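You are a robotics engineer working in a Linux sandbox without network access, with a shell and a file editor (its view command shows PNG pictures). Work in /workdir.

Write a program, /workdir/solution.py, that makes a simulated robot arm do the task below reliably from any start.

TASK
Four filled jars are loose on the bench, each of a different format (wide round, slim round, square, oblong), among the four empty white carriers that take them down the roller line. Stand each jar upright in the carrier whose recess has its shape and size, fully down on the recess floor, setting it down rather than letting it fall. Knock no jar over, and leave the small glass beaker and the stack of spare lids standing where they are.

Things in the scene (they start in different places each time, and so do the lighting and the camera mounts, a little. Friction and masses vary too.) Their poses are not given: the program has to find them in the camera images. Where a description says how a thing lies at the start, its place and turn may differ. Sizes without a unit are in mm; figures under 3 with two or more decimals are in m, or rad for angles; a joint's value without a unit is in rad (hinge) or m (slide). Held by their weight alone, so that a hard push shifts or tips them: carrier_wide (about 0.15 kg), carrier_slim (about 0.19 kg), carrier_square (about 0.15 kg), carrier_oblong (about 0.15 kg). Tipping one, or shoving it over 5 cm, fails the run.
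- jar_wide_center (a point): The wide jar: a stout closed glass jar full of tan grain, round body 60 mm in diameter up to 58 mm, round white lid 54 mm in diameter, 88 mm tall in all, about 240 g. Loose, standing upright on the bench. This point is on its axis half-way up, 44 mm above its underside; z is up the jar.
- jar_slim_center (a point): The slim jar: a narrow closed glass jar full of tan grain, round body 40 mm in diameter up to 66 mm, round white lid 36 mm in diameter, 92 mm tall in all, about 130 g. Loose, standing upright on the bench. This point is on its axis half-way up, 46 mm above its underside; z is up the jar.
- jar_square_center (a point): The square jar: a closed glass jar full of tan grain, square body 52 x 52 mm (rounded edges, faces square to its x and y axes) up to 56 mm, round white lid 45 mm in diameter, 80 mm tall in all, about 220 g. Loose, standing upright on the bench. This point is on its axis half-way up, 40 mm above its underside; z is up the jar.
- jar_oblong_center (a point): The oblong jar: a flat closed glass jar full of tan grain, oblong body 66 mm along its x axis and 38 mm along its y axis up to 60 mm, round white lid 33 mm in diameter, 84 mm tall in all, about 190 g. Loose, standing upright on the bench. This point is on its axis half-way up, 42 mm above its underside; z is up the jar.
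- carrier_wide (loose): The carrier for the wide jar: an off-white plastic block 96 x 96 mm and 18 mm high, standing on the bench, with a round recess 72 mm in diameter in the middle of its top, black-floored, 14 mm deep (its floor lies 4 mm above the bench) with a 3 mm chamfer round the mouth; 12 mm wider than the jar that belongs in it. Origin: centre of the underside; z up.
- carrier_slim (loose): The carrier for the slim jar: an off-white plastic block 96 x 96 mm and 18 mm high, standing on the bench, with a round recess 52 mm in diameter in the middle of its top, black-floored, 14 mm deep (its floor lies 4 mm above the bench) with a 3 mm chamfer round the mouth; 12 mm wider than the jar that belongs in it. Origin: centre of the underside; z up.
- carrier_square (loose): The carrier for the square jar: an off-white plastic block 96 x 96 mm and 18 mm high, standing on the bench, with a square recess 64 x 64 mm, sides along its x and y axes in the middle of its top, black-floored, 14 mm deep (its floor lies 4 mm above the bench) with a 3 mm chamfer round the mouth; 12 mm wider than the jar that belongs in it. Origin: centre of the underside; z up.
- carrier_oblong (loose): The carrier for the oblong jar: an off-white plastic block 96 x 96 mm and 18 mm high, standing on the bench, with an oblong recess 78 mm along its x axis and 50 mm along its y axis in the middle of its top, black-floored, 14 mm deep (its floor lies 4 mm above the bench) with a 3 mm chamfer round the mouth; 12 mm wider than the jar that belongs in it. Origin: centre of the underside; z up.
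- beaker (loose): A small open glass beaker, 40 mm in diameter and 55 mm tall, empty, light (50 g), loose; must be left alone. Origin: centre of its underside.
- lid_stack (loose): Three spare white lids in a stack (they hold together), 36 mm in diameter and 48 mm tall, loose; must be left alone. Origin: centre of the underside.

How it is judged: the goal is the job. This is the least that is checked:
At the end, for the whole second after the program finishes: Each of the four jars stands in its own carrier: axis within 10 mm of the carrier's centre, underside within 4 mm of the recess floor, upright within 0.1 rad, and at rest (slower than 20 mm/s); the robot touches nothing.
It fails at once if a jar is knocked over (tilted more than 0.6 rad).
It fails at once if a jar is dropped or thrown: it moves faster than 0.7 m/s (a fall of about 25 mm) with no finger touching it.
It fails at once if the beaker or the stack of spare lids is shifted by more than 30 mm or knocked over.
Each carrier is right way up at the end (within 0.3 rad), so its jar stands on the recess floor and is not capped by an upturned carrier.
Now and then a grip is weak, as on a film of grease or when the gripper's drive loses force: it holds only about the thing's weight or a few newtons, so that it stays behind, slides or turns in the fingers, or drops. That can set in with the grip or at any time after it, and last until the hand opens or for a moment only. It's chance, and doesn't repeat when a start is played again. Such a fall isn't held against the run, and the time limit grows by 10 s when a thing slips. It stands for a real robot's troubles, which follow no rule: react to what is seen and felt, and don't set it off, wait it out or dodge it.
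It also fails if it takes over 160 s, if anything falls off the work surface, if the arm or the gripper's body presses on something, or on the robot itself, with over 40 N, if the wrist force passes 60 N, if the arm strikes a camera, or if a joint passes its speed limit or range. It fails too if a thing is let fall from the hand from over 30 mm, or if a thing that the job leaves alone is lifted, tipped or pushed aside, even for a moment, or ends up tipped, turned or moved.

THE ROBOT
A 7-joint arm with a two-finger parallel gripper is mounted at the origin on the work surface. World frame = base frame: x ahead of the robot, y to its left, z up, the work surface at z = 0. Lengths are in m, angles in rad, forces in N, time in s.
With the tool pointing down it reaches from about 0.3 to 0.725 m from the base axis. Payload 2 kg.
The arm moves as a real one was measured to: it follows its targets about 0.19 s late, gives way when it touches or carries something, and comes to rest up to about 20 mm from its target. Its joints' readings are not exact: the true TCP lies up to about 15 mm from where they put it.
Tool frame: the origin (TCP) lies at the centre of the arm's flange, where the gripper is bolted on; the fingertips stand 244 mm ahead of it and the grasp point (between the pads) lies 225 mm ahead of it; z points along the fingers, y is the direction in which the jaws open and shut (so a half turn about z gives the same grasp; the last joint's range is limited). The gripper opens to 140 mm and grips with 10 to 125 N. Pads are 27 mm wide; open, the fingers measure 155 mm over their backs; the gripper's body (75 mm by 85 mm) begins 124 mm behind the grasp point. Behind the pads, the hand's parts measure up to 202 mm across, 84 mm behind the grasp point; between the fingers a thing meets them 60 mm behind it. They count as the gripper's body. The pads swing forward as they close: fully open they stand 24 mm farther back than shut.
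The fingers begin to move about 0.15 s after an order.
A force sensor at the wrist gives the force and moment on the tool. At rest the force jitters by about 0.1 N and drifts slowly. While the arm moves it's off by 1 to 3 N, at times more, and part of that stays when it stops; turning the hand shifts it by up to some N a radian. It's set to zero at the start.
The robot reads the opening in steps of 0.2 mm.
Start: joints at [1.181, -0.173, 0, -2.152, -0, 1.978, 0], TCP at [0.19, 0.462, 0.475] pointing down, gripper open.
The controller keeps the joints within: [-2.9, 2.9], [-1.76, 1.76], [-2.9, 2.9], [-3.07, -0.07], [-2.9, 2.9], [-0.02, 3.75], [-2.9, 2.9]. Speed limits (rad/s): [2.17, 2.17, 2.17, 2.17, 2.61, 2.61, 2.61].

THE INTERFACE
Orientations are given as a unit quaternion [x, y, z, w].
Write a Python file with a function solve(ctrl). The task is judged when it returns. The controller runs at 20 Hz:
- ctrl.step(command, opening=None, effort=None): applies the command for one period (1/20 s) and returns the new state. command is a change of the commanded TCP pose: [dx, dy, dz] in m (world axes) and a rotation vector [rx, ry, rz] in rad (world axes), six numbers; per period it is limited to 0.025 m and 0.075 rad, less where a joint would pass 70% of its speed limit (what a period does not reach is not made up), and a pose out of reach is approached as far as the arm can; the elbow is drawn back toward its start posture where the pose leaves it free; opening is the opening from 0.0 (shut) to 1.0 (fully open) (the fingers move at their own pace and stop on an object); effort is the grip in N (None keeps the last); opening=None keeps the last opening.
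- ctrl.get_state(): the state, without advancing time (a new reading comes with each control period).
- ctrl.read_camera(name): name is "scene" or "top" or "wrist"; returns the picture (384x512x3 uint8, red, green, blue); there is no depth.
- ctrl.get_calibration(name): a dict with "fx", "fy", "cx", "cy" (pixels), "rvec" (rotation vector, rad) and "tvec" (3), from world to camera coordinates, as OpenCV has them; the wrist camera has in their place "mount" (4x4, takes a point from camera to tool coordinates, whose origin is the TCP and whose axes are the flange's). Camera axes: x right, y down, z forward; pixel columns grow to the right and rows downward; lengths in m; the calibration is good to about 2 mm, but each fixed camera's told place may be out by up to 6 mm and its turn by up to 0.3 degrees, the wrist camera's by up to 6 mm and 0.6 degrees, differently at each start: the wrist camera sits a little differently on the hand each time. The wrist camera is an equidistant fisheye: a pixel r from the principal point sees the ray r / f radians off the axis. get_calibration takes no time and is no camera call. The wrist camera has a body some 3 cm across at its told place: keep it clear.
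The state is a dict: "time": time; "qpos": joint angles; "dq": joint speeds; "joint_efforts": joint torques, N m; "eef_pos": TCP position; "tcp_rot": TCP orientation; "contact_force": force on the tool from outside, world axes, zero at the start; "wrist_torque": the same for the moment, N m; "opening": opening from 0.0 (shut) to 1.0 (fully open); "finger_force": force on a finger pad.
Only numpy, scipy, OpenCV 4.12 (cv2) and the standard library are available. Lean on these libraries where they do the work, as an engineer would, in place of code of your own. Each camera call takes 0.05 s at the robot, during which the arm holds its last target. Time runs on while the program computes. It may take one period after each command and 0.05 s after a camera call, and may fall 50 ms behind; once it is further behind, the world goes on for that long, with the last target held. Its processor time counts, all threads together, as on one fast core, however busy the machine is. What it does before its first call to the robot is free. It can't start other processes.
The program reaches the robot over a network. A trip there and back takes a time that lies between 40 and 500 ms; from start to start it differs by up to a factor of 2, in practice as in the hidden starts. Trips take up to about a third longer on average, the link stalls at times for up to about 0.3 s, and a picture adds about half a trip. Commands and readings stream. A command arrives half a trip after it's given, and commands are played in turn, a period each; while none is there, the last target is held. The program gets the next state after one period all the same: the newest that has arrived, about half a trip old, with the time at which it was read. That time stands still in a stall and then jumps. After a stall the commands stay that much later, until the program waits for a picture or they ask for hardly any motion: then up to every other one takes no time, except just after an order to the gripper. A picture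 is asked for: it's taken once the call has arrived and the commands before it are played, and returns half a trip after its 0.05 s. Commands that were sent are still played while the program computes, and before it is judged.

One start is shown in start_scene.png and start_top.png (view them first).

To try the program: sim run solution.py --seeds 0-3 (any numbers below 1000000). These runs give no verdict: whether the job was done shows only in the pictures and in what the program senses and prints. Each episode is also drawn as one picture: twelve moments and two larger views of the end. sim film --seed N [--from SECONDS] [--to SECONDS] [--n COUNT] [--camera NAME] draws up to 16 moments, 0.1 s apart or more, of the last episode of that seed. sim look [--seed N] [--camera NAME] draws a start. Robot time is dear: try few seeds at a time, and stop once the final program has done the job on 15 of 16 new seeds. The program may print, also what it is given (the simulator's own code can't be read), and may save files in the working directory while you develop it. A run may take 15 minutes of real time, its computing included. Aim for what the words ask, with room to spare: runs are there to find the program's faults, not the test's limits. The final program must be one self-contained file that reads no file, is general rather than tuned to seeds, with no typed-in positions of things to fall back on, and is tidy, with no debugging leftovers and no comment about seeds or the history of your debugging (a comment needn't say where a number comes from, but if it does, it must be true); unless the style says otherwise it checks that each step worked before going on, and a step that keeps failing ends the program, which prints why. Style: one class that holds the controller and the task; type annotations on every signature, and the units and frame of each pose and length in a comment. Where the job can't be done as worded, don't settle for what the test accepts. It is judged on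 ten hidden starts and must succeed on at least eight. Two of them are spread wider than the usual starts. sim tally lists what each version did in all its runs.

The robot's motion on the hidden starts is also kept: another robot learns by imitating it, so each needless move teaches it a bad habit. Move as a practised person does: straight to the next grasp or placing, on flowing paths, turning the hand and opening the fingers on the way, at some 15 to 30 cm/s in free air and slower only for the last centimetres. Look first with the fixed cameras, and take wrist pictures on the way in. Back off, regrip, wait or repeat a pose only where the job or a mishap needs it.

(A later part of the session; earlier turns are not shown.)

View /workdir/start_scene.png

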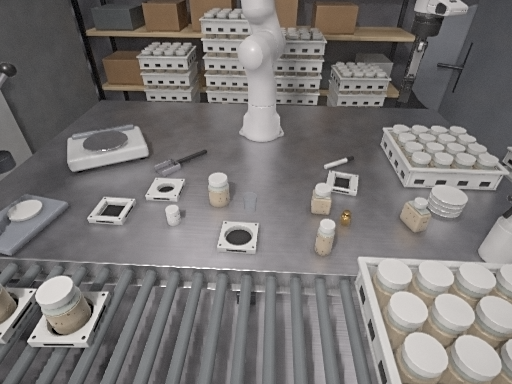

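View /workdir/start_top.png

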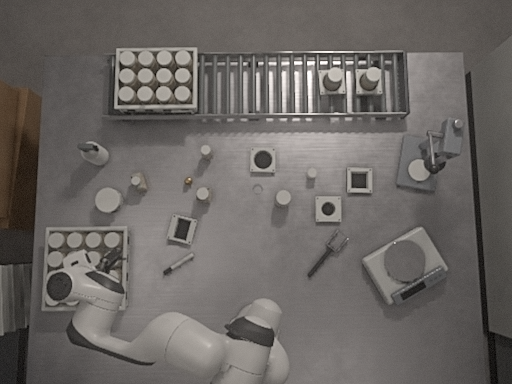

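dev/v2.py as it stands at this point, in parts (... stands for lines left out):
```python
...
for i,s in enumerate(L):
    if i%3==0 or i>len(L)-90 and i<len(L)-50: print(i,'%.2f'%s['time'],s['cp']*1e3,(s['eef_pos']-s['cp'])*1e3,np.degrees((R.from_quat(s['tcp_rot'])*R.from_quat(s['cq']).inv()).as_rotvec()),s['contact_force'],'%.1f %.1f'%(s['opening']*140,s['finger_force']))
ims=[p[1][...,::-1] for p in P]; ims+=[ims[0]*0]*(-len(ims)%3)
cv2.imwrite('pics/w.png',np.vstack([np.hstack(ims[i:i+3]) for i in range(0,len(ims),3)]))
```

```bash
cd /workdir; cat > solution.py <<'E'
"""Stand four jars, each in the carrier of its format.

The fixed cameras map the bench by matching outlines of the known shapes. On the way in to each
grasp and each placing, one wrist picture locates the hand in that map (and the jar in the hand),
and the last centimetres are servoed on the arm's readings and its wrist force.

Frames (lengths in m, angles in rad):
  arm   the base frame, as the joint readings have it
  map   the base frame, as the top camera has it; the bench is at z = 0
  hand  origin between the shut fingertips, x along the tool's x, z back up the fingers
A "pose" is a 4x4 matrix. A "stance" is the hand's pose as x, y, z, then yaw, pitch and roll
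about the fixed z, y and x axes; pitch and roll are 0 with the fingers pointing down.
"""
from __future__ import annotations

import itertools
from dataclasses import dataclass, replace
from functools import lru_cache
from typing import Any, Callable, NamedTuple, Sequence

import cv2
import numpy as np
from scipy import ndimage
from scipy.optimize import linear_sum_assignment
from scipy.spatial.transform import Rotation

Array = np.ndarray


# ---------------------------------------------------------------- things and their shapes

class Prism(NamedTuple):
    """An upright prism with a rounded-rectangle section; m, in its owner's frame."""
    half_x: float
    half_y: float
    corner: float
    bottom: float
    top: float


@dataclass
class Thing:
    """A thing that was seen."""
    kind: str
    pose: Array         # m; the map frame, or the hand frame for a held jar
    score: float = 0.0  # how well its outline matched, from about 0 to 1


def cylinder(diameter: float, bottom: float, top: float) -> Prism:
    """A round prism; m, in its owner's frame."""
    return Prism(diameter / 2, diameter / 2, diameter / 2, bottom, top)


BLOCK = Prism(0.048, 0.048, 0.0005, 0.0, 0.018)
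FLOOR = 0.004   # m, carrier frame: height of the recess floor
THROAT = 0.015  # m, carrier frame: height of the foot of the chamfer
DOT = 0.041     # m, carrier frame: |x| and |y| of the four black corner dots

# The solids of each kind of thing; m, in its own frame, from the centre of its underside.
# Jars: body and lid. Carriers: block and recess.
SOLIDS: dict[str, tuple[Prism, ...]] = {
    "jar_wide": (cylinder(0.060, 0, 0.058), cylinder(0.054, 0.074, 0.088)),
    "jar_slim": (cylinder(0.040, 0, 0.066), cylinder(0.036, 0.078, 0.092)),
    "jar_square": (Prism(0.026, 0.026, 0.008, 0, 0.056), cylinder(0.045, 0.067, 0.080)),
    "jar_oblong": (Prism(0.033, 0.019, 0.008, 0, 0.060), cylinder(0.033, 0.070, 0.084)),
    "carrier_wide": (BLOCK, cylinder(0.072, FLOOR, THROAT)),
    "carrier_slim": (BLOCK, cylinder(0.052, FLOOR, THROAT)),
    "carrier_square": (BLOCK, Prism(0.032, 0.032, 0.0015, FLOOR, THROAT)),
    "carrier_oblong": (BLOCK, Prism(0.039, 0.025, 0.0015, FLOOR, THROAT)),
    "brass_weight": (cylinder(0.030, 0, 0.045),),
    "lid_stack": (cylinder(0.036, 0, 0.048),),
    "beaker": (cylinder(0.040, 0, 0.055),),
}
FORMATS = ("wide", "slim", "square", "oblong")
JARS = tuple("jar_" + name for name in FORMATS)
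CARRIERS = tuple("carrier_" + name for name in FORMATS)
CARRIER_OF = dict(zip(JARS, CARRIERS))


def height_of(kind: str) -> float:
    """A thing's height (m) above its underside."""
    return max(solid.top for solid in SOLIDS[kind])


def symmetry(kind: str) -> float:
    """The least turn (rad) after which a thing looks the same; 0 if it is round."""
    if kind.endswith("oblong"):
        return np.pi
    return np.pi / 2 if kind.endswith("square") or kind in CARRIERS else 0.0


def inset(prism: Prism, by: float) -> Prism:
    """The prism with its sides moved inward (m)."""
    return prism._replace(half_x=prism.half_x - by, half_y=prism.half_y - by, corner=prism.corner - by)


def distance_to(prism: Prism, points: Array) -> Array:
    """Signed distance (m) of points in the prism's frame from its section, negative inside."""
    x = np.abs(points[..., 0]) - prism.half_x + prism.corner
    y = np.abs(points[..., 1]) - prism.half_y + prism.corner
    return np.hypot(np.maximum(x, 0), np.maximum(y, 0)) + np.minimum(np.maximum(x, y), 0) - prism.corner


def gap_to(thing: Thing, points: Array) -> Array:
    """Level distance (m) of points from a standing thing's side; both in the map frame."""
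    return distance_to(SOLIDS[thing.kind][0], apply(np.linalg.inv(thing.pose), points))


def support(prism: Prism, directions: Array) -> Array:
    """The section's outermost points (m, prism frame) along unit xy directions."""
    core = np.array([prism.half_x, prism.half_y]) - prism.corner
    return np.sign(directions) * core + prism.corner * directions


# ---------------------------------------------------------------- poses

def rigid(rotation: Rotation, position: Sequence[float]) -> Array:
    """The pose with this orientation and position (m) in the parent frame."""
    pose = np.eye(4)
    pose[:3, :3], pose[:3, 3] = rotation.as_matrix(), position
    return pose


def upright(position: Sequence[float], yaw: float = 0.0) -> Array:
    """The pose at a position (m) and a turn about z (rad) in the parent frame."""
    return rigid(Rotation.from_rotvec([0, 0, yaw]), position)


def pose_of(stance: Array) -> Array:
    """A stance as a pose (m) in the same frame."""
    return rigid(Rotation.from_euler("zyx", stance[3:]), stance[:3])


def stance_of(pose: Array) -> Array:
    """A pose as a stance (m, rad) in the same frame."""
    return np.r_[pose[:3, 3], Rotation.from_matrix(pose[:3, :3]).as_euler("zyx")]


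def apply(pose: Array, points: Array) -> Array:
    """Points (m) taken from a pose's own frame to its parent frame."""
    return points @ pose[:3, :3].T + pose[:3, 3]


def yaw_of(pose: Array) -> float:
    """The heading (rad) of a pose's x axis in its parent frame."""
    return float(np.arctan2(pose[1, 0], pose[0, 0]))


def wrap(angle: float, period: float) -> float:
    """The angle (rad) less the nearest whole number of periods; 0 if the period is 0."""
    return (angle + period / 2) % period - period / 2 if period else 0.0


def grid(*axes: Sequence[float]) -> Array:
    """Every combination of the axes' values, one to a row."""
    return np.stack(np.meshgrid(*axes, indexing="ij"), axis=-1).reshape(-1, len(axes))


def span(reach: float, step: float) -> Array:
    """Values from -reach to reach, a step apart."""
    count = round(reach / step)
    return np.arange(-count, count + 1) * step


def level_shifts(reach: float, step: float) -> Array:
    """Shifts (m) on a square grid in the xy plane."""
    return grid(span(reach, step), span(reach, step), [0.0])


# ---------------------------------------------------------------- the gripper

HAND_IN_TOOL = rigid(Rotation.from_rotvec([np.pi, 0, 0]), (0, 0, 0.244))  # m, tool frame
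TOOL_IN_HAND = np.linalg.inv(HAND_IN_TOOL)                                # m, hand frame
FULL_GAP = 0.140        # m between the pads, fully open
PAD_HALF = 0.0135       # m, half a pad's width, along the hand's x
PAD_THICKNESS = 0.007   # m, along the hand's y


def tip_height(gap: float) -> float:
    """z (m, hand frame) of the fingertips at a gap (m): they swing back as they open."""
    return 0.1 - float(np.sqrt(0.1 ** 2 - (gap / 2 - 0.005) ** 2))


def gripper_parts(gap: float) -> list[Array]:
    """Corners (m, hand frame) of convex parts that enclose the gripper at a gap (m)."""
    inner, tip = gap / 2, tip_height(gap)
    pad = grid([-PAD_HALF, PAD_HALF], [inner, inner + PAD_THICKNESS], [tip, tip + 0.065])
    links = np.vstack([grid([-0.016, 0.016], [inner + 0.004, inner + 0.045], [tip + 0.058]),
                       grid([-0.018, 0.018], [0.012, 0.09], [0.135])])
    palm = grid([-0.02, 0.04], [-0.03, 0.03], [0.14])
    return [pad, links, pad * (1, -1, 1), links * (1, -1, 1), palm]


# ---------------------------------------------------------------- outlines
# An outline has a row for each sample of an edge: its point (3, m), its tangent (3, anticlockwise
# round the inside as the camera sees it) and the weights of three cues: a step in brightness
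# either way, a dark inside, a tan inside.

STEP, DARK, TAN, LID = (1.0, 0.0, 0.0), (0.0, 1.0, 0.0), (0.0, 0.0, 1.0), (0.75, 0.0, 0.25)


def samples(points: Array, tangents: Array, cue: Sequence[float]) -> Array:
    """Outline rows for points (m) and tangents in one frame."""
    rows = np.empty((len(points), 9))
    rows[:, :3], rows[:, 3:6], rows[:, 6:] = points, tangents, cue
    return rows


def moved(rows: Array, pose: Array) -> Array:
    """An outline taken from a pose's own frame to its parent frame (m)."""
    return np.hstack([apply(pose, rows[:, :3]), rows[:, 3:6] @ pose[:3, :3].T, rows[:, 6:]])


@lru_cache(maxsize=None)
def rim(prism: Prism, height: float, cue: tuple[float, ...], count: int) -> Array:
    """Evenly spaced samples round a prism at a height (m, prism frame)."""
    angles = np.linspace(0, 2 * np.pi, 129) + np.pi / 128
    corners = support(prism, np.c_[np.cos(angles), np.sin(angles)])
    arc = np.r_[0, np.cumsum(np.linalg.norm(np.diff(corners, axis=0), axis=1))]
    along = (np.arange(count) + 0.5) / count * arc[-1]
    x, y, normal = (np.interp(along, arc, values) for values in (*corners.T, angles))
    return samples(np.c_[x, y, np.full(count, height)], np.c_[-np.sin(normal), np.cos(normal), 0 * x], cue)


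def faces(rows: Array, eye: Array) -> Array:
    """Which samples of a rim lie on a side that faces the eye (m, same frame)."""
    sight = eye - rows[:, :3]
    return sight[:, 0] * rows[:, 4] - sight[:, 1] * rows[:, 3] > 0


def flanks(prism: Prism, eye: Array, cue: Sequence[float], count: int) -> Array:
    """The two upright silhouette edges of a prism seen from the eye (m, prism frame)."""
    heights = prism.bottom + (np.arange(count) + 0.5) / count * (prism.top - prism.bottom)
    spread = np.arccos(prism.half_y / max(np.hypot(eye[0], eye[1]), prism.half_y))
    edges = []
    for side in (1, -1):
        angle = np.arctan2(eye[1], eye[0]) + side * spread
        rows = samples(heights[:, None], np.array([0, 0, side]), cue)
        rows[:, :2] = support(prism, np.array([np.cos(angle), np.sin(angle)]))
        edges.append(rows)
    return np.vstack(edges)


def sight_at(points: Array, eye: Array, heights: Array | float) -> Array:
    """Where the lines from the eye to the points cross the given z; all m, one frame."""
    return points + (eye - points) * ((heights - points[:, 2]) / (eye[2] - points[:, 2]))[..., None]


def covers(prism: Prism, points: Array, eye: Array) -> Array:
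    """Which points a prism hides from the eye; all m, prism frame."""
    heights = np.linspace(prism.bottom, prism.top, 6)[:, None]
    inside = distance_to(prism, sight_at(points, eye, heights)) < 0.001
    return (inside & (heights > points[:, 2])).any(axis=0)


def carrier_outline(kind: str, eye: Array) -> Array:
    """A carrier's top edge, black floor and dots as seen from the eye; m, carrier frame."""
    black = inset(SOLIDS[kind][1], 0.001)
    floor, throat = rim(black, FLOOR, DARK, 40), rim(black, THROAT, DARK, 40)
    floor = floor[distance_to(black, sight_at(floor[:, :3], eye, THROAT)) < 0]
    throat = throat[distance_to(black, sight_at(throat[:, :3], eye, FLOOR)) < 0]
    dot = rim(cylinder(0.006, 0, 0), BLOCK.top, DARK, 6)
    dots = [dot + (x, y, 0, 0, 0, 0, 0, 0, 0) for x in (-DOT, DOT) for y in (-DOT, DOT)]
    return np.vstack([rim(BLOCK, BLOCK.top, STEP, 48), floor, throat, *dots])


def jar_outline(kind: str, eye: Array) -> Array:
    """A jar's grain and lid as seen from the eye; m, jar frame."""
    body, lid = SOLIDS[kind]
    grain, lid = body._replace(bottom=0.003, top=body.top - 0.005), inset(lid, 0.0004)
    foot, shoulder = rim(grain, grain.bottom, TAN, 32), rim(grain, grain.top, TAN, 32)
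    sides = np.vstack([foot[faces(foot, eye)], flanks(grain, eye, TAN, 7)])
    if symmetry(kind):
        sides = np.vstack([sides, shoulder[~faces(shoulder, eye)]])
    skirt = rim(lid, lid.bottom, STEP, 24)
    return np.vstack([sides[~covers(lid, sides[:, :3], eye)], skirt[faces(skirt, eye)],
                      flanks(lid, eye, STEP, 2), rim(lid, lid.top, LID, 32)])


def bystander_outline(kind: str, eye: Array) -> Array:
    """The silhouette and top of a plain cylinder as seen from the eye; m, its own frame."""
    body, cue = SOLIDS[kind][0], TAN if kind == "brass_weight" else STEP
    foot = rim(body, 0.002, cue, 16)
    return np.vstack([foot[faces(foot, eye)], flanks(body, eye, cue, 5), rim(body, body.top, cue, 16)])


def fingertip_outline(gap: float) -> Array:
    """The pads' edges as the wrist camera sees them at a gap (m); hand frame."""
    inner, outer, tip = gap / 2, gap / 2 + PAD_THICKNESS, tip_height(gap)
    corners = np.array([[PAD_HALF, inner, tip + 0.03], [PAD_HALF, inner, tip], [-PAD_HALF, inner, tip],
                        [-PAD_HALF, outer, tip], [-PAD_HALF, outer, tip + 0.03]])
    edges = []
    for chain in (corners, corners * (1, -1, 1)):
        for start, end in zip(chain, chain[1:]):
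            points = np.linspace(start, end, 10)[1:-1]
            edges.append(samples(points, (end - start) / np.linalg.norm(end - start), STEP))
    return np.vstack(edges)


# ---------------------------------------------------------------- matching outlines to pictures

@dataclass
class View:
    """A picture, ready for matching, and the camera that took it."""
    lens: dict[str, Any]  # the camera's calibration
    pose: Array           # m; the camera in the map frame, or in the hand frame
    slopes: Array         # per pixel: contrast-normalised gradients of brightness and warmth
    brightness: Array     # per pixel: log of the grey level
    warmth: Array         # per pixel: log of red over blue
    clear: Array          # per pixel: 1 where neither the border nor the gripper is in the way


Evidence = Sequence[tuple[View, Array]]  # views in one frame, each with an outline in that frame
NO_SHIFT = np.zeros((1, 3))


def make_view(picture: Array, lens: dict[str, Any], pose: Array) -> View:
    """Prepare a picture from a camera at a pose (m, map or hand frame)."""
    red, green, blue = cv2.split(cv2.GaussianBlur(picture.astype(np.float32) + 20, (0, 0), 0.8))
    grey, warmth = (red + green + blue) / 3, cv2.log(red / blue)
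    slopes = []
    for channel, noise in ((grey, 0.012 * cv2.blur(grey, (7, 7))), (warmth, 0.008)):
        du, dv = (cv2.Sobel(channel, -1, *order, scale=1 / 8) for order in ((1, 0), (0, 1)))
        contrast = cv2.sqrt(2 * cv2.blur(du * du + dv * dv, (7, 7)) + noise ** 2)
        slopes += [du / contrast, dv / contrast]
    clear = np.zeros(grey.shape, np.uint8)
    clear[3:-3, 3:-3] = 1
    return View(lens, pose, cv2.merge(slopes), cv2.log(grey), warmth, clear)


def project(view: View, points: Array) -> Array:
    """Pixels (column, row) of points (m, the view's frame)."""
    local = ((points - view.pose[:3, 3]) @ view.pose[:3, :3]).astype(np.float32)
    x, y, z = local[..., 0], local[..., 1], local[..., 2]
    lens = view.lens
    if "mount" in lens:  # the wrist camera's fisheye
        off_axis = np.sqrt(x * x + y * y) + 1e-9
        z = off_axis / np.arctan2(off_axis, z)
    return np.stack([lens["fx"] * x / z + lens["cx"], lens["fy"] * y / z + lens["cy"]], axis=-1)


def lookup(image: Array, pixels: Array) -> Array:
    """An image's values at a table of pixels; 0 outside it."""
    return cv2.remap(image, pixels.astype(np.float32), None, cv2.INTER_LINEAR)


def outline(thing: Thing, view: View, others: Sequence[Thing] = ()) -> Array:
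    """The thing's edges (m, the view's frame) that show in the view, behind no other jar."""
    eye = view.pose[:3, 3]
    model = carrier_outline if thing.kind in CARRIERS else jar_outline if thing.kind in JARS else bystander_outline
    rows = moved(model(thing.kind, apply(np.linalg.inv(thing.pose), eye)), thing.pose)
    rows = rows[lookup(view.clear, project(view, rows[None, :, :3]))[0] > 0]
    for other in others:
        if len(rows) and other.kind in JARS and other.kind != thing.kind:
            inverse = np.linalg.inv(other.pose)
            for solid in SOLIDS[other.kind]:
                rows = rows[~covers(solid, apply(inverse, rows[:, :3]), apply(inverse, eye))]
    return rows


def edge_normals(view: View, rows: Array) -> tuple[Array, Array, Array]:
    """Pixels of an outline, their outward unit normals, and weights that fade end-on edges."""
    pixels = project(view, rows[:, :3])
    along = project(view, rows[:, :3] + 0.001 * rows[:, 3:6]) - pixels
    length = np.linalg.norm(along, axis=1) + 1e-9
    full = view.lens["fx"] * 0.001 / np.linalg.norm(rows[:, :3] - view.pose[:3, 3], axis=1)
    return pixels, along[:, ::-1] * (-1, 1) / length[:, None], np.minimum(1.4 * length / full, 1)


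def response(view: View, rows: Array, pixels: Array, normals: Array) -> Array:
    """How strongly the picture shows each sample's edge at pixels (trials x samples x 2)."""
    light_u, light_v, warm_u, warm_v = cv2.split(lookup(view.slopes, pixels))
    u, v = normals.T.astype(np.float32)
    step, dark, tan = rows[:, 6:].T.astype(np.float32)
    light, light_askew = light_u * u + light_v * v, np.abs(light_u * v - light_v * u)
    warm, warm_askew = warm_u * u + warm_v * v, np.abs(warm_u * v - warm_v * u)
    return np.maximum(step * np.abs(light) + dark * light - (step + dark) * light_askew
                      - tan * (warm + warm_askew), -0.2)


def match(evidence: Evidence, shifts: Array) -> Array:
    """The mean edge response of the outlines for each shift (m, the views' frame)."""
    total, weight = np.zeros(len(shifts)), 5.0
    for view, rows in evidence:
        if len(rows):
            _, normals, weights = edge_normals(view, rows)
            total += np.concatenate([
                response(view, rows, project(view, rows[:, :3] + batch[:, None]), normals) @ weights
                for batch in np.array_split(shifts, len(shifts) // 500 + 1)])
            weight += weights.sum()
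    return total / weight


def align(evidence: Evidence, pivot: Array, sigma: Sequence[float],
          reaches: Sequence[float] = (2.5, 1.5, 1.5)) -> Array:
    """The small motion (a pose in the views' frame) that lays outlines on the nearest edges.

    sigma is its expected size: along x, y, z (m), then about them (rad) through the pivot (m).
    Each Gauss-Newton round looks for the edges anew, within one of the reaches (pixels).
    """
    def motion(values: Array) -> Array:
        """The pose (m) for six values in units of sigma."""
        turn = Rotation.from_rotvec(values[3:] * sigma[3:])
        return rigid(turn, pivot + values[:3] * sigma[:3] - turn.apply(pivot))

    evidence = [(view, rows) for view, rows in evidence if len(rows)]
    nudges = [motion(0.1 * unit) for unit in np.eye(6)]
    estimate = np.zeros(6)
    for reach in reaches:
        hessian, gradient = np.eye(6), -estimate
        offsets = span(reach, 0.25)
        for view, rows in evidence:
            rows = moved(rows, motion(estimate))
            pixels, normals, weights = edge_normals(view, rows)
            profile = response(view, rows, pixels + offsets[:, None, None] * normals, normals)
            peak = profile.max(axis=0)
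            crest = np.maximum(profile - 0.7 * peak, 0) + 1e-9
            found = offsets @ crest / crest.sum(axis=0)
            weights = weights * np.clip(peak, 0, 1) ** 2 / (1 + (2 * found / reach) ** 2)
            nudged = project(view, np.array([apply(nudge, rows[:, :3]) for nudge in nudges]))
            jacobian = ((nudged - pixels) * normals).sum(axis=2) / 0.1
            hessian = hessian + (jacobian * weights) @ jacobian.T
            gradient = gradient + (jacobian * weights) @ found
        estimate = estimate + np.linalg.solve(hessian, gradient)
    return motion(estimate)


def fit(trials: Sequence[Thing], views: Sequence[View], shifts: Array, others: Sequence[Thing] = (),
        sigma: Sequence[float] = (0.004, 0.004, 0, 0, 0, 0.1)) -> Thing:
    """The best of trial poses, each tried at all shifts (m, the views' frame), finely aligned."""
    def evidence(thing: Thing) -> Evidence:
        """The thing's outline (m, the views' frame) in each view."""
        return [(view, outline(thing, view, others)) for view in views]

    scores = np.array([match(evidence(trial), shifts) for trial in trials])
    trial, shift = np.unravel_index(scores.argmax(), scores.shape)
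    best = Thing(trials[trial].kind, upright(shifts[shift]) @ trials[trial].pose)
    seen = evidence(best)
    motion = align(seen, best.pose[:3, 3], sigma)
    score = match([(view, moved(rows, motion)) for view, rows in seen], NO_SHIFT)[0]
    return Thing(best.kind, motion @ best.pose, float(score))


def turned(thing: Thing, reach: float = np.pi) -> list[Thing]:
    """The thing in each distinct turn about its own z within a reach (rad)."""
    turns = span(min(reach, symmetry(thing.kind) / 2), np.pi / 16)
    return [Thing(thing.kind, thing.pose @ upright((0, 0, 0), turn)) for turn in turns]


def register(view: View, rows: Array, shifts: Array, pivot: Array, sigma: Sequence[float]) -> tuple[View, float]:
    """The view with its camera moved so that an outline (m, map frame) fits, and how well it does."""
    sparse = rows[::len(rows) // 120 + 1]
    shift = upright(shifts[match([(view, sparse)], shifts).argmax()])
    motion = align([(view, moved(rows, shift))], pivot, sigma, (4, 3, 2, 1.5, 1.5)) @ shift
    view = replace(view, pose=np.linalg.inv(motion) @ view.pose)
    return view, float(match([(view, rows)], NO_SHIFT)[0])


# ---------------------------------------------------------------- searching the bench

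BENCH_X, BENCH_Y = np.arange(0.2, 0.76, 0.004), np.arange(-0.6, 0.6, 0.004)  # m, map frame
BENCH = grid(BENCH_X, BENCH_Y, [0.0])                                        # its cells
WITHIN_REACH = np.abs(np.linalg.norm(BENCH, axis=1) - 0.53) < 0.24


def peaks(scores: Array, count: int) -> Array:
    """Places (m, map frame) of the highest local maxima of scores given for the BENCH cells."""
    table = scores.reshape(len(BENCH_X), len(BENCH_Y))
    cells = np.flatnonzero((table == ndimage.maximum_filter(table, 15)).ravel() & WITHIN_REACH)
    return BENCH[cells[np.argsort(-scores[cells])[:count]]]


def from_above(view: View, image: Array, height: float) -> Array:
    """An image of a view resampled on the BENCH cells, raised to a height (m, map frame)."""
    return lookup(image, project(view, BENCH + (0, 0, height)).reshape(len(BENCH_X), len(BENCH_Y), 2))


def bench_gaps(things: Sequence[Thing]) -> Array:
    """Each BENCH cell's distance (m) from the nearest of the things (map frame)."""
    return np.min([gap_to(thing, BENCH) for thing in things], axis=0)


def assign(kinds: Sequence[str], places: Array, views: Sequence[View]) -> list[Thing]:
    """Share out candidate places (m, map frame) among kinds of things by how well each fits."""
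    fits = [[fit(turned(Thing(kind, upright(place))), views, level_shifts(0.006, 0.003)) for place in places]
            for kind in kinds]
    scores = np.array([[thing.score for thing in row] for row in fits])
    return [fits[row][column] for row, column in zip(*linear_sum_assignment(scores, maximize=True))]


def find_carriers(top: View) -> list[Thing]:
    """The four carriers (map frame): dark patches ringed with white, told apart by outline."""
    plan = from_above(top, top.brightness, BLOCK.top)
    ring = cv2.circle(np.zeros((25, 25), np.uint8), (12, 12), 11, 1)
    contrast = cv2.erode(cv2.dilate(plan, np.ones((3, 3))), ring) - cv2.blur(plan, (9, 9))
    places = peaks(cv2.GaussianBlur(np.maximum(contrast, 0), (0, 0), 2).ravel(), 6)
    return assign(CARRIERS, places, [top])


def find_jars(top: View, scene: View, carriers: Sequence[Thing]) -> list[Thing]:
    """The four jars (map frame): a lid seen from above over tan grain seen from the side."""
    free = WITHIN_REACH & (bench_gaps(carriers) > 0.015)
    lids = [match([(top, rim(cylinder(diameter, 0, 0), 0.086, LID, 16))], BENCH[free])
            for diameter in (0.035, 0.045, 0.054)]
    warmth = cv2.blur(scene.warmth - np.median(scene.warmth), (5, 5))
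    grain = np.clip(from_above(scene, warmth, 0.02).ravel() / 0.2, 0, 1)
    scores = np.zeros(len(BENCH))
    scores[free] = np.max(lids, axis=0) + 0.4 * grain[free]
    return assign(JARS, peaks(scores, 8), [top, scene])


def find_bystanders(views: Sequence[View], jars: Sequence[Thing], carriers: Sequence[Thing]) -> list[Thing]:
    """Whatever small things (map frame) stand close enough to a jar to be in a finger's way.

    The beaker hardly shows, so a faint likeness of it counts too.
    """
    found: list[Thing] = []
    free = bench_gaps([*jars, *carriers]) > 0.03
    for jar in jars:
        cells = BENCH[free & (gap_to(jar, BENCH) < 0.065)]
        for kind, least in (("brass_weight", 0.4), ("lid_stack", 0.45), ("beaker", 0.22)):
            trial = Thing(kind, upright(jar.pose[:3, 3]))
            thing = fit([trial], views, cells - jar.pose[:3, 3]) if len(cells) else trial
            if thing.score > least:
                found.append(thing)
                cells = cells[gap_to(thing, cells) > 0.03]
    return found


# ---------------------------------------------------------------- paths

PERIOD = 0.05        # s
CRUISE_SPEED = 0.28  # m/s
CLIMB_SPEED = 0.2    # m/s
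TURN_SPEED = 1.1     # rad/s


def ease(duration: float, ramp: int) -> Array:
    """Progress from 0 to 1 by periods: a duration (s) at full speed, smoothed over a ramp (periods)."""
    speed = np.convolve(np.ones(max(int(np.ceil(duration / PERIOD)), 1)), np.hanning(ramp + 2)[1:-1])
    return np.cumsum(speed) / speed.sum()


def delayed(progress: Array, delay: int, length: int) -> Array:
    """Progress begun after a delay and held at its end, over a length (both in periods)."""
    return np.r_[np.zeros(delay), progress, np.ones(length)][:length]


def arc(start: Array, goal: Array, lowest: Callable[[Array], Array]) -> Array:
    """Stances, a period apart, that rise, cross and come down in one sweep; m, map frame.

    lowest gives the least safe z for points on the way. The three motions overlap as far as it lets them.
    """
    change = goal - start
    across = ease(max(np.linalg.norm(change[:2]) / CRUISE_SPEED, np.abs(change[3:]).max() / TURN_SPEED), 11)
    line = start + np.r_[0, across][:, None] * change
    floor = lowest(line[:, :3])
    apex = max(floor.max() + 0.008, start[2], goal[2] + 0.012)
    rise, fall = ease((apex - start[2]) / CLIMB_SPEED, 7), ease((apex - goal[2]) / CLIMB_SPEED, 9)
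    for wait in range(len(rise) + 1):
        length = wait + len(across)
        heights = start[2] + (apex - start[2]) * delayed(rise, 0, length)
        if (heights[wait:] >= floor[1:]).all():
            break
    for tail in range(3, len(rise) + len(fall) + 4):
        length = max(wait + len(across) + tail, len(rise), len(fall))
        heights = (start[2] + (apex - start[2]) * delayed(rise, 0, length)
                   + (goal[2] - apex) * delayed(fall, length - len(fall), length))
        if (heights[wait:wait + len(across)] >= floor[1:]).all():
            break
    path = start + delayed(across, wait, length)[:, None] * change
    path[:, 2] = heights
    return path


# ---------------------------------------------------------------- the task

LAG = 0.30           # s from a command to the reading that shows it: the arm and the link
PICTURE_AGE = 0.08   # s from a picture to the reading that comes with it
GRIP = 40.0          # N
GRIP_HEIGHT = 0.038  # m, jar frame: z of the hand's origin in a grasp
FINGER_ROOM = 0.009  # m between each open pad and the jar
HEADROOM = 0.015     # m kept above whatever the hand or its jar passes over
SEEN = 0.25          # least score of an outline that counts as found
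ATTEMPTS = 4


class Mishap(Exception):
    """A step did not work."""


class JarLoader:
    """The arm's controller and the task."""

    def __init__(self, ctrl: Any) -> None:
        self.ctrl = ctrl
        self.lenses = {name: ctrl.get_calibration(name) for name in ("top", "scene", "wrist")}
        self.state = ctrl.get_state()
        self.command = self.reading()      # stance, arm frame: the controller's target
        self.commands = [(self.state["time"], self.command)]  # (s, stance in the arm frame)
        self.readings = list(self.commands)                   # the same, as measured
        self.droop = np.zeros(6)           # stance: how far the arm stays short of its target
        self.correction = np.zeros(6)      # stance: the map frame's less the arm frame's
        self.mount_shifts = grid(span(0.009, 0.001), span(0.009, 0.001), span(0.01, 0.002))  # m, hand frame
        self.mount_votes = np.zeros(len(self.mount_shifts))
        self.things: dict[str, Thing] = {}  # carriers and standing jars, map frame
        self.bystanders: list[Thing] = []   # map frame
        self.held: Thing | None = None      # hand frame

    # ------------------------------------------------------------ the arm

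    def reading(self) -> Array:
        """The hand's measured stance (m, rad, arm frame)."""
        return stance_of(rigid(Rotation.from_quat(self.state["tcp_rot"]), self.state["eef_pos"]) @ HAND_IN_TOOL)

    def stance(self) -> Array:
        """The hand's measured stance (m, rad, map frame)."""
        return self.reading() + self.correction

    def aim(self) -> Array:
        """The stance (m, rad, map frame) at which the commands so far should leave the hand."""
        return self.command - self.droop + self.correction

    def gap(self) -> float:
        """The distance (m) between the pads."""
        return self.state["opening"] * FULL_GAP

    def record(self, state: dict[str, Any]) -> None:
        """Take in a new state."""
        self.state = state
        if state["time"] > self.readings[-1][0]:
            self.readings.append((state["time"], self.reading()))

    def step(self, change: Array | float = 0.0, gap: float | None = None) -> None:
        """Change the commanded stance (m, rad, arm frame) for a period, and order a gap (m)."""
        before, self.command = pose_of(self.command) @ TOOL_IN_HAND, self.command + change
        after = pose_of(self.command) @ TOOL_IN_HAND
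        now = max(self.commands[-1][0] + PERIOD, self.state["time"])
        self.commands += [(now - PERIOD, self.command - change), (now, self.command)]
        turn = Rotation.from_matrix(after[:3, :3] @ before[:3, :3].T).as_rotvec()
        opening = None if gap is None else gap / FULL_GAP
        self.record(self.ctrl.step(np.r_[after[:3, 3] - before[:3, 3], turn], opening, GRIP))

    def command_at(self, time: float) -> Array:
        """The stance (m, rad, arm frame) that was commanded at a recent time (s)."""
        times, stances = zip(*self.commands[-60:])
        return np.array([np.interp(time, times, values) for values in np.transpose(stances)])

    def update_droop(self) -> None:
        """Learn what friction and load hold back in x, y, z and yaw, trusting slow axes most."""
        then = self.state["time"] - LAG
        speed = (self.command_at(then + 0.1) - self.command_at(then - 0.1)) / 0.2
        trust = (0.3, 0.3, 0.2, 0.2, 0, 0) / (1 + (speed / (0.03, 0.03, 0.015, 0.1, 1, 1)) ** 2)
        self.droop += trust * (self.command_at(then) - self.reading() - self.droop)

    def lowest(self, points: Array, start: Array, goal: Array) -> Array:
        """The least safe z of the hand at points between a start and a goal; m, map frame."""
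        def near(end: Array, distance: float) -> Array:
            """Which points lie within a level distance (m) of an end of the way."""
            return np.linalg.norm(points[:, :2] - end[:2], axis=1) < distance

        hang = -self.held.pose[2, 3] if self.held else 0.0
        floor = np.full(len(points), height_of("beaker") + HEADROOM + hang)
        for jar in self.standing_jars():
            top = jar.pose[2, 3] + height_of(jar.kind) + HEADROOM + hang
            floor = np.where(gap_to(jar, points) < 0.065, np.maximum(floor, top), floor)
        floor[near(goal, 0.012)] = np.minimum(floor[near(goal, 0.012)], goal[2])
        floor[near(start, 0.004)] = np.minimum(floor[near(start, 0.004)], start[2])
        return floor - 1e-6

    def travel(self, goal: Array, gap: float | None = None) -> None:
        """Sweep to a stance (m, rad, map frame), setting a gap (m) once clear of the start."""
        self.droop[[0, 1, 3]] = 0
        start = self.aim()
        for stance in arc(start, goal, lambda points: self.lowest(points, start, goal)):
            away = np.linalg.norm(stance[:2] - start[:2]) > 0.01 or stance[2] >= goal[2]
            self.step(stance - self.aim(), gap if away else None)
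            self.check_hold()

    def descend(self, goal: Array, gate: float, slack: float, overrun: float, force: float) -> bool:
        """Servo down to a stance (m, rad, map frame); True if a push from below stopped it.

        The hand stays above z = gate (m) until it is over the goal within slack (m). It creeps on
        for an overrun (m) below the goal. A push counts from a force (N).
        """
        unloaded = self.state["contact_force"][2]
        limit = np.array([0.08, 0.08, 0.15, 0.6, 0.3, 0.3])  # m/s, rad/s
        velocity, lined_up = np.zeros(6), False
        for count in range(160):
            self.update_droop()
            error, miss = goal - self.aim(), goal - self.stance()
            off = max(np.linalg.norm(miss[:2]) - 0.002, np.linalg.norm(error[:2]), 0.05 * abs(miss[3]))
            lined_up = lined_up or (count > 4 and off < slack * (1 + count / 60))
            drop = self.aim()[2] - (goal[2] if lined_up else max(gate, goal[2]))
            if lined_up and drop < 0.001 - overrun:
                return False
            wanted = np.clip(6 * error, -limit, limit)
            wanted[2] = -np.clip(min(np.sqrt(0.6 * abs(drop)), 10 * drop), -0.03, limit[2])
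            if lined_up and overrun:
                wanted[2] = min(wanted[2], -0.025)
            velocity += np.clip(wanted - velocity, -limit / 3, limit / 3)
            self.step(velocity * PERIOD)
            self.check_hold()
            if self.state["contact_force"][2] - unloaded > force:
                return True
        raise Mishap("the hand would not settle over its goal")

    def check_hold(self) -> None:
        """Notice at once if the held jar has left the fingers."""
        if self.held and self.gap() < 2 * SOLIDS[self.held.kind][1].half_x - 0.008:
            raise Mishap("it slipped out of the fingers")

    # ------------------------------------------------------------ the cameras

    def picture(self, name: str) -> Array:
        """A picture from one of the cameras."""
        picture = self.ctrl.read_camera(name)
        self.record(self.ctrl.get_state())
        return picture

    def fixed_view(self, name: str) -> View:
        """A view (map frame) from a fixed camera, at its told place."""
        lens = self.lenses[name]
        pose = np.linalg.inv(rigid(Rotation.from_rotvec(lens["rvec"]), lens["tvec"]))
        return make_view(self.picture(name), lens, pose)

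    def wrist_view(self) -> tuple[View, Array]:
        """A wrist view (hand frame) and the hand's stance (m, rad, arm frame) when it was taken.

        The open fingertips, whose place is known, show where the camera really sits on the hand.
        """
        lens = self.lenses["wrist"]
        view = make_view(self.picture("wrist"), lens, TOOL_IN_HAND @ lens["mount"])
        if not self.held:
            self.mount_votes += match([(view, fingertip_outline(self.gap()))], self.mount_shifts)
        view.pose = upright(-self.mount_shifts[self.mount_votes.argmax()]) @ view.pose
        for part in gripper_parts(self.gap()):
            cv2.fillConvexPoly(view.clear, cv2.convexHull(project(view, part).astype(np.int32)), 0)
        times, stances = zip(*self.readings[-4:])
        if len(times) < 4:
            return view, stances[-1]
        ages = np.array(times) - times[-1]
        return view, np.polyval(np.polyfit(ages, stances, 2), -PICTURE_AGE)

    def standing_jars(self) -> list[Thing]:
        """The jars (map frame) that are not in the hand."""
        return [thing for kind, thing in self.things.items() if kind in JARS]

    def survey(self) -> None:
        """Map the bench with the fixed cameras."""
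        for _ in range(ATTEMPTS):
            top, scene = self.fixed_view("top"), self.fixed_view("scene")
            carriers = find_carriers(top)
            rows = np.vstack([outline(carrier, scene) for carrier in carriers])
            scene, _ = register(scene, rows, level_shifts(0.03, 0.003), rows[:, :3].mean(axis=0),
                                (0.004, 0.004, 0.002, 0.003, 0.003, 0.005))
            jars = find_jars(top, scene, carriers)
            missing = [thing.kind for thing in carriers + jars if thing.score < SEEN]
            if not missing:
                self.things = {thing.kind: thing for thing in carriers + jars}
                self.bystanders = find_bystanders([top, scene], jars, carriers)
                return
        raise Mishap("could not find " + ", ".join(missing))

    def look_at(self, kind: str) -> Thing:
        """From one wrist picture, locate the hand, its jar and the thing below it (map frame)."""
        view, reading = self.wrist_view()
        if self.held:
            self.held = self.find_held(view)
        camera, hand = view.pose, pose_of(reading + self.correction)
        view = replace(view, pose=hand @ camera)
        jars = self.standing_jars() + ([Thing(self.held.kind, hand @ self.held.pose)] if self.held else [])
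        rows = np.vstack([outline(thing, view, jars) for thing in self.things.values()])
        reach = 0.015 if self.correction.any() else 0.03
        shifts = grid(span(reach, 0.003), span(reach, 0.003), span(reach / 2, 0.005))
        view, score = register(view, rows, shifts, hand[:3, 3] * (1, 1, 0), (0.004, 0.004, 0.004, 0.01, 0.01, 0.01))
        hand = view.pose @ np.linalg.inv(camera)
        jars = self.standing_jars() + ([Thing(self.held.kind, hand @ self.held.pose)] if self.held else [])
        thing = fit(turned(self.things[kind], 0.0 if self.held else 0.4), [view], level_shifts(0.006, 0.001), jars)
        if min(score, thing.score) < SEEN:
            raise Mishap(f"the wrist camera did not find {kind}")
        self.correction = stance_of(hand) - reading
        self.things[kind] = thing
        return thing

    def find_held(self, view: View) -> Thing:
        """The held jar (hand frame) in a wrist view (hand frame)."""
        shifts = grid(span(0.006, 0.001), span(0.001, 0.001), np.arange(-0.04, 0.008, 0.002))
        return fit([self.held], [view], shifts, sigma=(0.002, 0.001, 0.003, 0.003, 0.02, 0.01))

    # ------------------------------------------------------------ planning

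    def next_jar(self, loose: Sequence[str]) -> str:
        """The first jar of the shortest round."""
        def empty_way(order: Sequence[str]) -> float:
            """The length (m) of the empty hand's moves."""
            starts = [self.stance()[:2]] + [self.things[CARRIER_OF[kind]].pose[:2, 3] for kind in order]
            return sum(np.linalg.norm(self.things[kind].pose[:2, 3] - start) for kind, start in zip(order, starts))

        return min(itertools.permutations(loose), key=empty_way)[0]

    def crowding(self, jar: Thing, yaw: float) -> float:
        """A cost for open fingers near other things, with the hand at a yaw (rad, map frame) round a jar."""
        side = grip_width(jar, yaw) / 2 + FINGER_ROOM + PAD_THICKNESS
        backs = apply(upright(jar.pose[:3, 3], yaw), grid([-PAD_HALF, 0, PAD_HALF], [-side, side], [0]))
        others = [thing for thing in self.standing_jars() + self.bystanders if thing.kind != jar.kind]
        return sum(max(0.025 - gap_to(other, backs).min(), 0) / 0.008 for other in others)

    def choose_yaw(self, jar: Thing, carrier: Thing) -> float:
        """The hand's yaw (rad, map frame) for a grasp: room for the fingers and little turning."""
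        def cost(yaw: float) -> float:
            """Turning (rad) to the jar and on to the carrier, and crowding at the jar."""
            onward = placing_yaw(carrier, jar.kind, yaw_of(jar.pose) - yaw, yaw)
            return (abs(yaw - self.stance()[3]) + abs(onward - yaw) + 0.6 * abs(yaw - bearing(jar))
                    + 0.6 * abs(onward - bearing(carrier)) + self.crowding(jar, yaw) + 20 * grip_width(jar, yaw))

        pitch = np.pi / 2 if symmetry(jar.kind) else np.pi / 18
        yaws = yaw_of(jar.pose) + span(2 * np.pi, pitch)
        return float(min(yaws[np.abs(yaws - bearing(jar)) < WRIST_RANGE], key=cost))

    # ------------------------------------------------------------ the steps

    def pick(self, kind: str) -> None:
        """Grasp a standing jar by its body."""
        jar = self.things[kind]
        yaw = self.choose_yaw(jar, self.things[CARRIER_OF[kind]])
        width, lid = grip_width(jar, yaw), jar.pose[2, 3] + height_of(kind)
        self.travel(np.r_[jar.pose[:2, 3], lid + 0.04, yaw, 0, 0], width + 2 * FINGER_ROOM)
        jar = self.look_at(kind)
        yaw += wrap(yaw_of(jar.pose) - yaw, np.pi / 2 if symmetry(kind) else 0.0)
        goal = np.r_[jar.pose[:3, 3] + (0, 0, GRIP_HEIGHT), yaw, 0, 0]
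        if self.descend(goal, lid + 0.004, 0.003, 0.0, 8.0):
            raise Mishap("a finger came down on something")
        self.step()
        for count in range(30):
            before = self.gap()
            self.step(gap=0.0)
            if count > 4 and self.gap() < width + 0.002 and abs(self.gap() - before) < 0.0005:
                break
        if abs(self.gap() - width) > 0.006:
            raise Mishap(f"the fingers closed to {1000 * self.gap():.0f} mm, not {1000 * width:.0f} mm")
        seat = np.linalg.inv(pose_of(self.stance())) @ self.things.pop(kind).pose
        quarters = yaw_of(seat) - wrap(yaw_of(seat), np.pi / 2)
        self.held = Thing(kind, upright(seat[:3, 3] * (1, 0, 1), quarters))

    def seated_stance(self, carrier: Thing) -> Array:
        """The hand's stance (m, rad, map frame) with the held jar on the carrier's floor."""
        turn = yaw_of(self.held.pose)
        yaw = placing_yaw(carrier, self.held.kind, turn, self.aim()[3])
        return stance_of(upright(carrier.pose[:3, 3] + (0, 0, FLOOR), yaw + turn) @ np.linalg.inv(self.held.pose))

    def place(self) -> None:
        """Set the held jar down in its carrier and let go."""
        kind = self.held.kind
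        for _ in range(ATTEMPTS):
            self.travel(self.seated_stance(self.things[CARRIER_OF[kind]]) + (0, 0, 0.05, 0, 0, 0))
            goal = self.seated_stance(self.look_at(CARRIER_OF[kind]))
            touched = self.descend(goal, goal[2] + 0.02, 0.0015, 0.015, 3.0)
            if touched and self.stance()[2] - goal[2] < 0.007:
                self.release()
                return
        raise Mishap("it would not go down into its recess")

    def release(self) -> None:
        """Take the load off the standing jar, open the fingers, and check where it stands."""
        jar = Thing(self.held.kind, pose_of(self.stance()) @ self.held.pose)
        gap, self.held = self.gap() + 2 * FINGER_ROOM, None
        self.droop[2] = 0.002
        relief = np.array([0, 0, self.stance()[2] - self.aim()[2], 0, 0, 0])
        for _ in range(3):
            self.step(relief / 3, gap)
        self.step()
        view, reading = self.wrist_view()
        view = replace(view, pose=pose_of(reading + self.correction) @ view.pose)
        carrier = self.things[CARRIER_OF[jar.kind]]
        seen = fit([jar], [view], grid(span(0.006, 0.002), span(0.006, 0.002), span(0.012, 0.003)),
                   sigma=(0.003, 0.003, 0.004, 0.01, 0.01, 0.05))
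        offset = seen.pose[:3, 3] - carrier.pose[:3, 3] - (0, 0, FLOOR)
        print(f"{jar.kind} set down at {self.state['time']:.1f} s: {1000 * np.linalg.norm(offset[:2]):.1f} mm "
              f"off centre, {1000 * offset[2]:.1f} mm above the floor")
        self.things[jar.kind] = Thing(jar.kind, upright((*seen.pose[:2, 3], FLOOR), yaw_of(seen.pose)))

    def run(self) -> None:
        """Do the job."""
        self.wrist_view()
        self.survey()
        loose = list(JARS)
        while loose:
            kind = self.next_jar(loose)
            self.pick(kind)
            self.place()
            loose.remove(kind)
        start = self.aim()
        for progress in ease(0.08 / CLIMB_SPEED, 7):
            self.step(start + (0, 0, 0.08 * progress, 0, 0, 0) - self.aim())
        for _ in range(6):
            self.step()


WRIST_RANGE = 1.9  # rad, most that the hand's yaw may differ from the bearing of its place


def bearing(thing: Thing) -> float:
    """The direction (rad, map frame) of a thing from the robot's base."""
    return float(np.arctan2(thing.pose[1, 3], thing.pose[0, 3]))


def grip_width(jar: Thing, yaw: float) -> float:
    """The width (m) of a jar's body between the pads of a hand at a yaw (rad, map frame)."""
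    body = SOLIDS[jar.kind][0]
    return 2 * (body.half_y if abs(wrap(yaw - yaw_of(jar.pose), np.pi)) < np.pi / 4 else body.half_x)


def placing_yaw(carrier: Thing, kind: str, turn: float, yaw: float) -> float:
    """The hand's yaw (rad, map frame), nearest a given one, that fits a jar held at a turn (rad, hand frame)."""
    if not symmetry(kind):
        return float(np.clip(yaw, bearing(carrier) - 1.0, bearing(carrier) + 1.0))
    yaws = yaw_of(carrier.pose) - turn + span(3 * np.pi, symmetry(kind))
    yaws = yaws[np.abs(yaws - bearing(carrier)) < WRIST_RANGE + 0.1]
    return float(yaws[np.abs(yaws - yaw).argmin()])


def solve(ctrl: Any) -> None:
    """Stand each jar in its carrier, or print why not."""
    try:
        JarLoader(ctrl).run()
    except Mishap as mishap:
        print(f"Stopped: {mishap}.")
E
cat > dev/tail.py <<'E'


# ---- dev logging
import pickle as _pk, time as _tm, uuid as _uu, traceback as _tb
_LOG=dict(steps=[],pics=[],looks=[])
class _Dev(JarLoader):
    def step(self,change=0.0,gap=None):
        super().step(change,gap); _LOG['steps'].append(dict(self.state,cmd=self.command.copy(),rd=self.reading(),corr=self.correction.copy(),droop=self.droop.copy(),held=self.held and self.held.kind,gapcmd=gap))
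    def picture(self,name):
        p=super().picture(name);_LOG['pics'].append((name,p,dict(self.state),len(_LOG['steps'])));return p
    def wrist_view(self):
        v,r=super().wrist_view();self._v=(v.pose.copy(),r,self.gap());return v,r
    def _snap(self,tag):
        _LOG['looks'].append(dict(tag=tag,pic=len(_LOG['pics'])-1,cam=self._v[0],rd=self._v[1],gap=self._v[2],corr=self.correction.copy(),things={k:(t.pose,t.score) for k,t in self.things.items()},held=self.held and (self.held.kind,self.held.pose,self.held.score)))
    def look_at(self,kind,*a,**k):
        old=self.things[kind].pose;h=self.held
        try: t=super().look_at(kind,*a,**k)
        finally: self._snap(kind)
        with np.printoptions(precision=1,suppress=True):
            print('%.1f look'%self.state['time'],kind,'%.2f'%t.score,'moved',(t.pose-old)[:2,3]*1e3,'%.1f'%np.degrees(wrap(yaw_of(t.pose)-yaw_of(old),np.pi)),'corr',self.correction[:3]*1e3,np.degrees(self.correction[3:]),
              *(('held %.2f'%self.held.score,h.pose[:3,3]*1e3,self.held.pose[:3,3]*1e3,np.degrees(stance_of(self.held.pose)[3:]),'gap %.1f'%(self.gap()*1e3)) if self.held else ('mount',self.mount_shifts[self.mount_votes.argmax()]*1e3)))
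        return t
    def descend(self,goal,*a,**k):
        t0=self.state['time'];r=super().descend(goal,*a,**k);e=self.stance()-goal
        with np.printoptions(precision=1,suppress=True): print('   descend %.2fs'%(self.state['time']-t0),r,e[:3]*1e3,np.degrees(e[3:]))
        _LOG['steps'][-1]['goal']=goal
        return r
    def release(self,*a,**k):
        try: return super().release(*a,**k)
        finally: self._snap('release')
def solve(ctrl):
    d=_Dev(ctrl);_LOG['cal']=d.lenses
    try: d.run()
    except Exception: print(_tb.format_exc()[-700:])
    for n in('top','scene'): d.picture(n)
    i=_uu.uuid4().hex[:8];print('LOG',i);_pk.dump(_LOG,open(f'/workdir/data/log_{i}.pkl','wb'))
E
cat > dev/go.sh <<'E'
#!/bin/bash
cd /workdir; cat solution.py dev/tail.py $2 > dev/run.py; sim run dev/run.py --seeds $1 | tee dev/last.txt
awk '/^seed [0-9]+:/{s=$2; sub(":","",s)} /LOG/{system("mv data/log_"$2".pkl data/run_"s".pkl")}' dev/last.txt
E
cat > dev/show.py <<'E'
import sys,pickle;sys.path.insert(0,'.')
from solution import *
def draw(im,v,things,k,others=()):
    im=cv2.resize(im[...,::-1],None,fx=k,fy=k,interpolation=cv2.INTER_CUBIC)
    cs,_=cv2.findContours(cv2.resize(v.clear,None,fx=k,fy=k),cv2.RETR_LIST,cv2.CHAIN_APPROX_NONE);cv2.drawContours(im,cs,-1,(255,255,0),1)
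    for t in things:
        rows=outline(t,v,others)
        if not len(rows): continue
        p=(project(v,rows[:,:3])+.5)*k-.5
        for q,r in zip(p,rows): cv2.circle(im,(int(q[0]*8),int(q[1]*8)),9,(0,255,0) if r[7] else (255,0,0) if r[8]>.5 else (0,0,255),-1,shift=3)
    return im
def load(L,l):
    im=L['pics'][l['pic']][1];v=make_view(im,L['cal']['wrist'],l['cam'])
    for part in gripper_parts(l['gap']): cv2.fillConvexPoly(v.clear, cv2.convexHull(project(v, part).astype(np.int32)), 0)
    return im,v
if __name__=='__main__':
    L=pickle.load(open(f'data/run_{sys.argv[1]}.pkl','rb'));out=[]
    for l in L['looks']:
        im,v=load(L,l);H=pose_of(l['rd']+l['corr']);v.pose=H@v.pose
        T=[Thing(k,p) for k,(p,s) in l['things'].items()]+([Thing(l['held'][0],H@l['held'][1])] if l['held'] else [])
        out.append(draw(im,v,T,2,T)[200:700,180:860])
    out+=[out[0]*0]*(-len(out)%3)
    cv2.imwrite('pics/w.png',np.vstack([np.hstack(out[i:i+3]) for i in range(0,len(out),3)]))
E
chmod +x dev/go.sh; dev/go.sh 0; python3 dev/show.py 0
```

View /workdir/pics/w.png

```text
seed 0: ran (14.93 s, 0.85 s of it while the program computed)
  peaks (forces smoothed over 0.04 s; joint_speed as a share of its limit): {'wrist_N': 9.73, 'joint_speed': 0.29}
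  printed:
    2.9 look jar_oblong 0.53 moved [-0.2 -1.7] 3.0 corr [-6.9  2.9 -1.6] [ 0.9  1.4 -0.5] mount [4. 1. 6.]
       descend 1.15s False [ 1.1 -2.4 20.8] [ 0.2  0.2 -0.5]
    6.7 look carrier_oblong 0.86 moved [ 0.1 -0.1] -1.0 corr [-2.4  7.3 -0.6] [0.5 1.8 0.1] held 0.57 [  2.2   0.  -38.2] [  5.8   0.7 -40.1] [-90.    0.4   0. ] gap 64.3
       descend 1.31s True [ 0.1 -1.4 -1.9] [ 0.2  1.1 -0.7]
    jar_oblong set down at 8.4 s: 3.2 mm off centre, 3.5 mm above the floor
    11.0 look jar_square 0.60 moved [-0.2  0.5] -0.7 corr [ 0.7 11.8 -3.9] [1.  0.9 1.5] mount [4. 1. 6.]
       descend 0.86s False [ 0.2  1.3 24.1] [0.2 0.4 0.4]
    Traceback (most recent call last):
      File "/workdir/dev/run.py", line 961, in solve
        try: d.run()
             ~~~~~^^
      File "/workdir/dev/run.py", line 891, in run
        self.place()
        ~~~~~~~~~~^^
      File "/workdir/dev/run.py", line 856, in place
        self.travel(self.seated_stance(self.things[CARRIER_OF[kind]]) + (0, 0, 0.05, 0, 0, 0))
        ~~~~~~~~~~~^^^^^^^^^^^^^^^^^^^^^^^^^^^^^^^^^^^^^^^^^^^^^^^^^^^^^^^^^^^^^^^^^^^^^^^^^^^
      File "/workdir/dev/run.py", line 678, in travel
        self.check_hold()
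        ~~~~~~~~~~~~~~~^^
      File "/workdir/dev/run.py", line 711, in check_hold
        raise Mishap("it slipped out of the fingers")
    program.Mishap: it slipped out of the fingers
    
    LOG 8cd1419d
seed 0 drawn, picture: /workdir/pics/film_20_0.png
1 run
```

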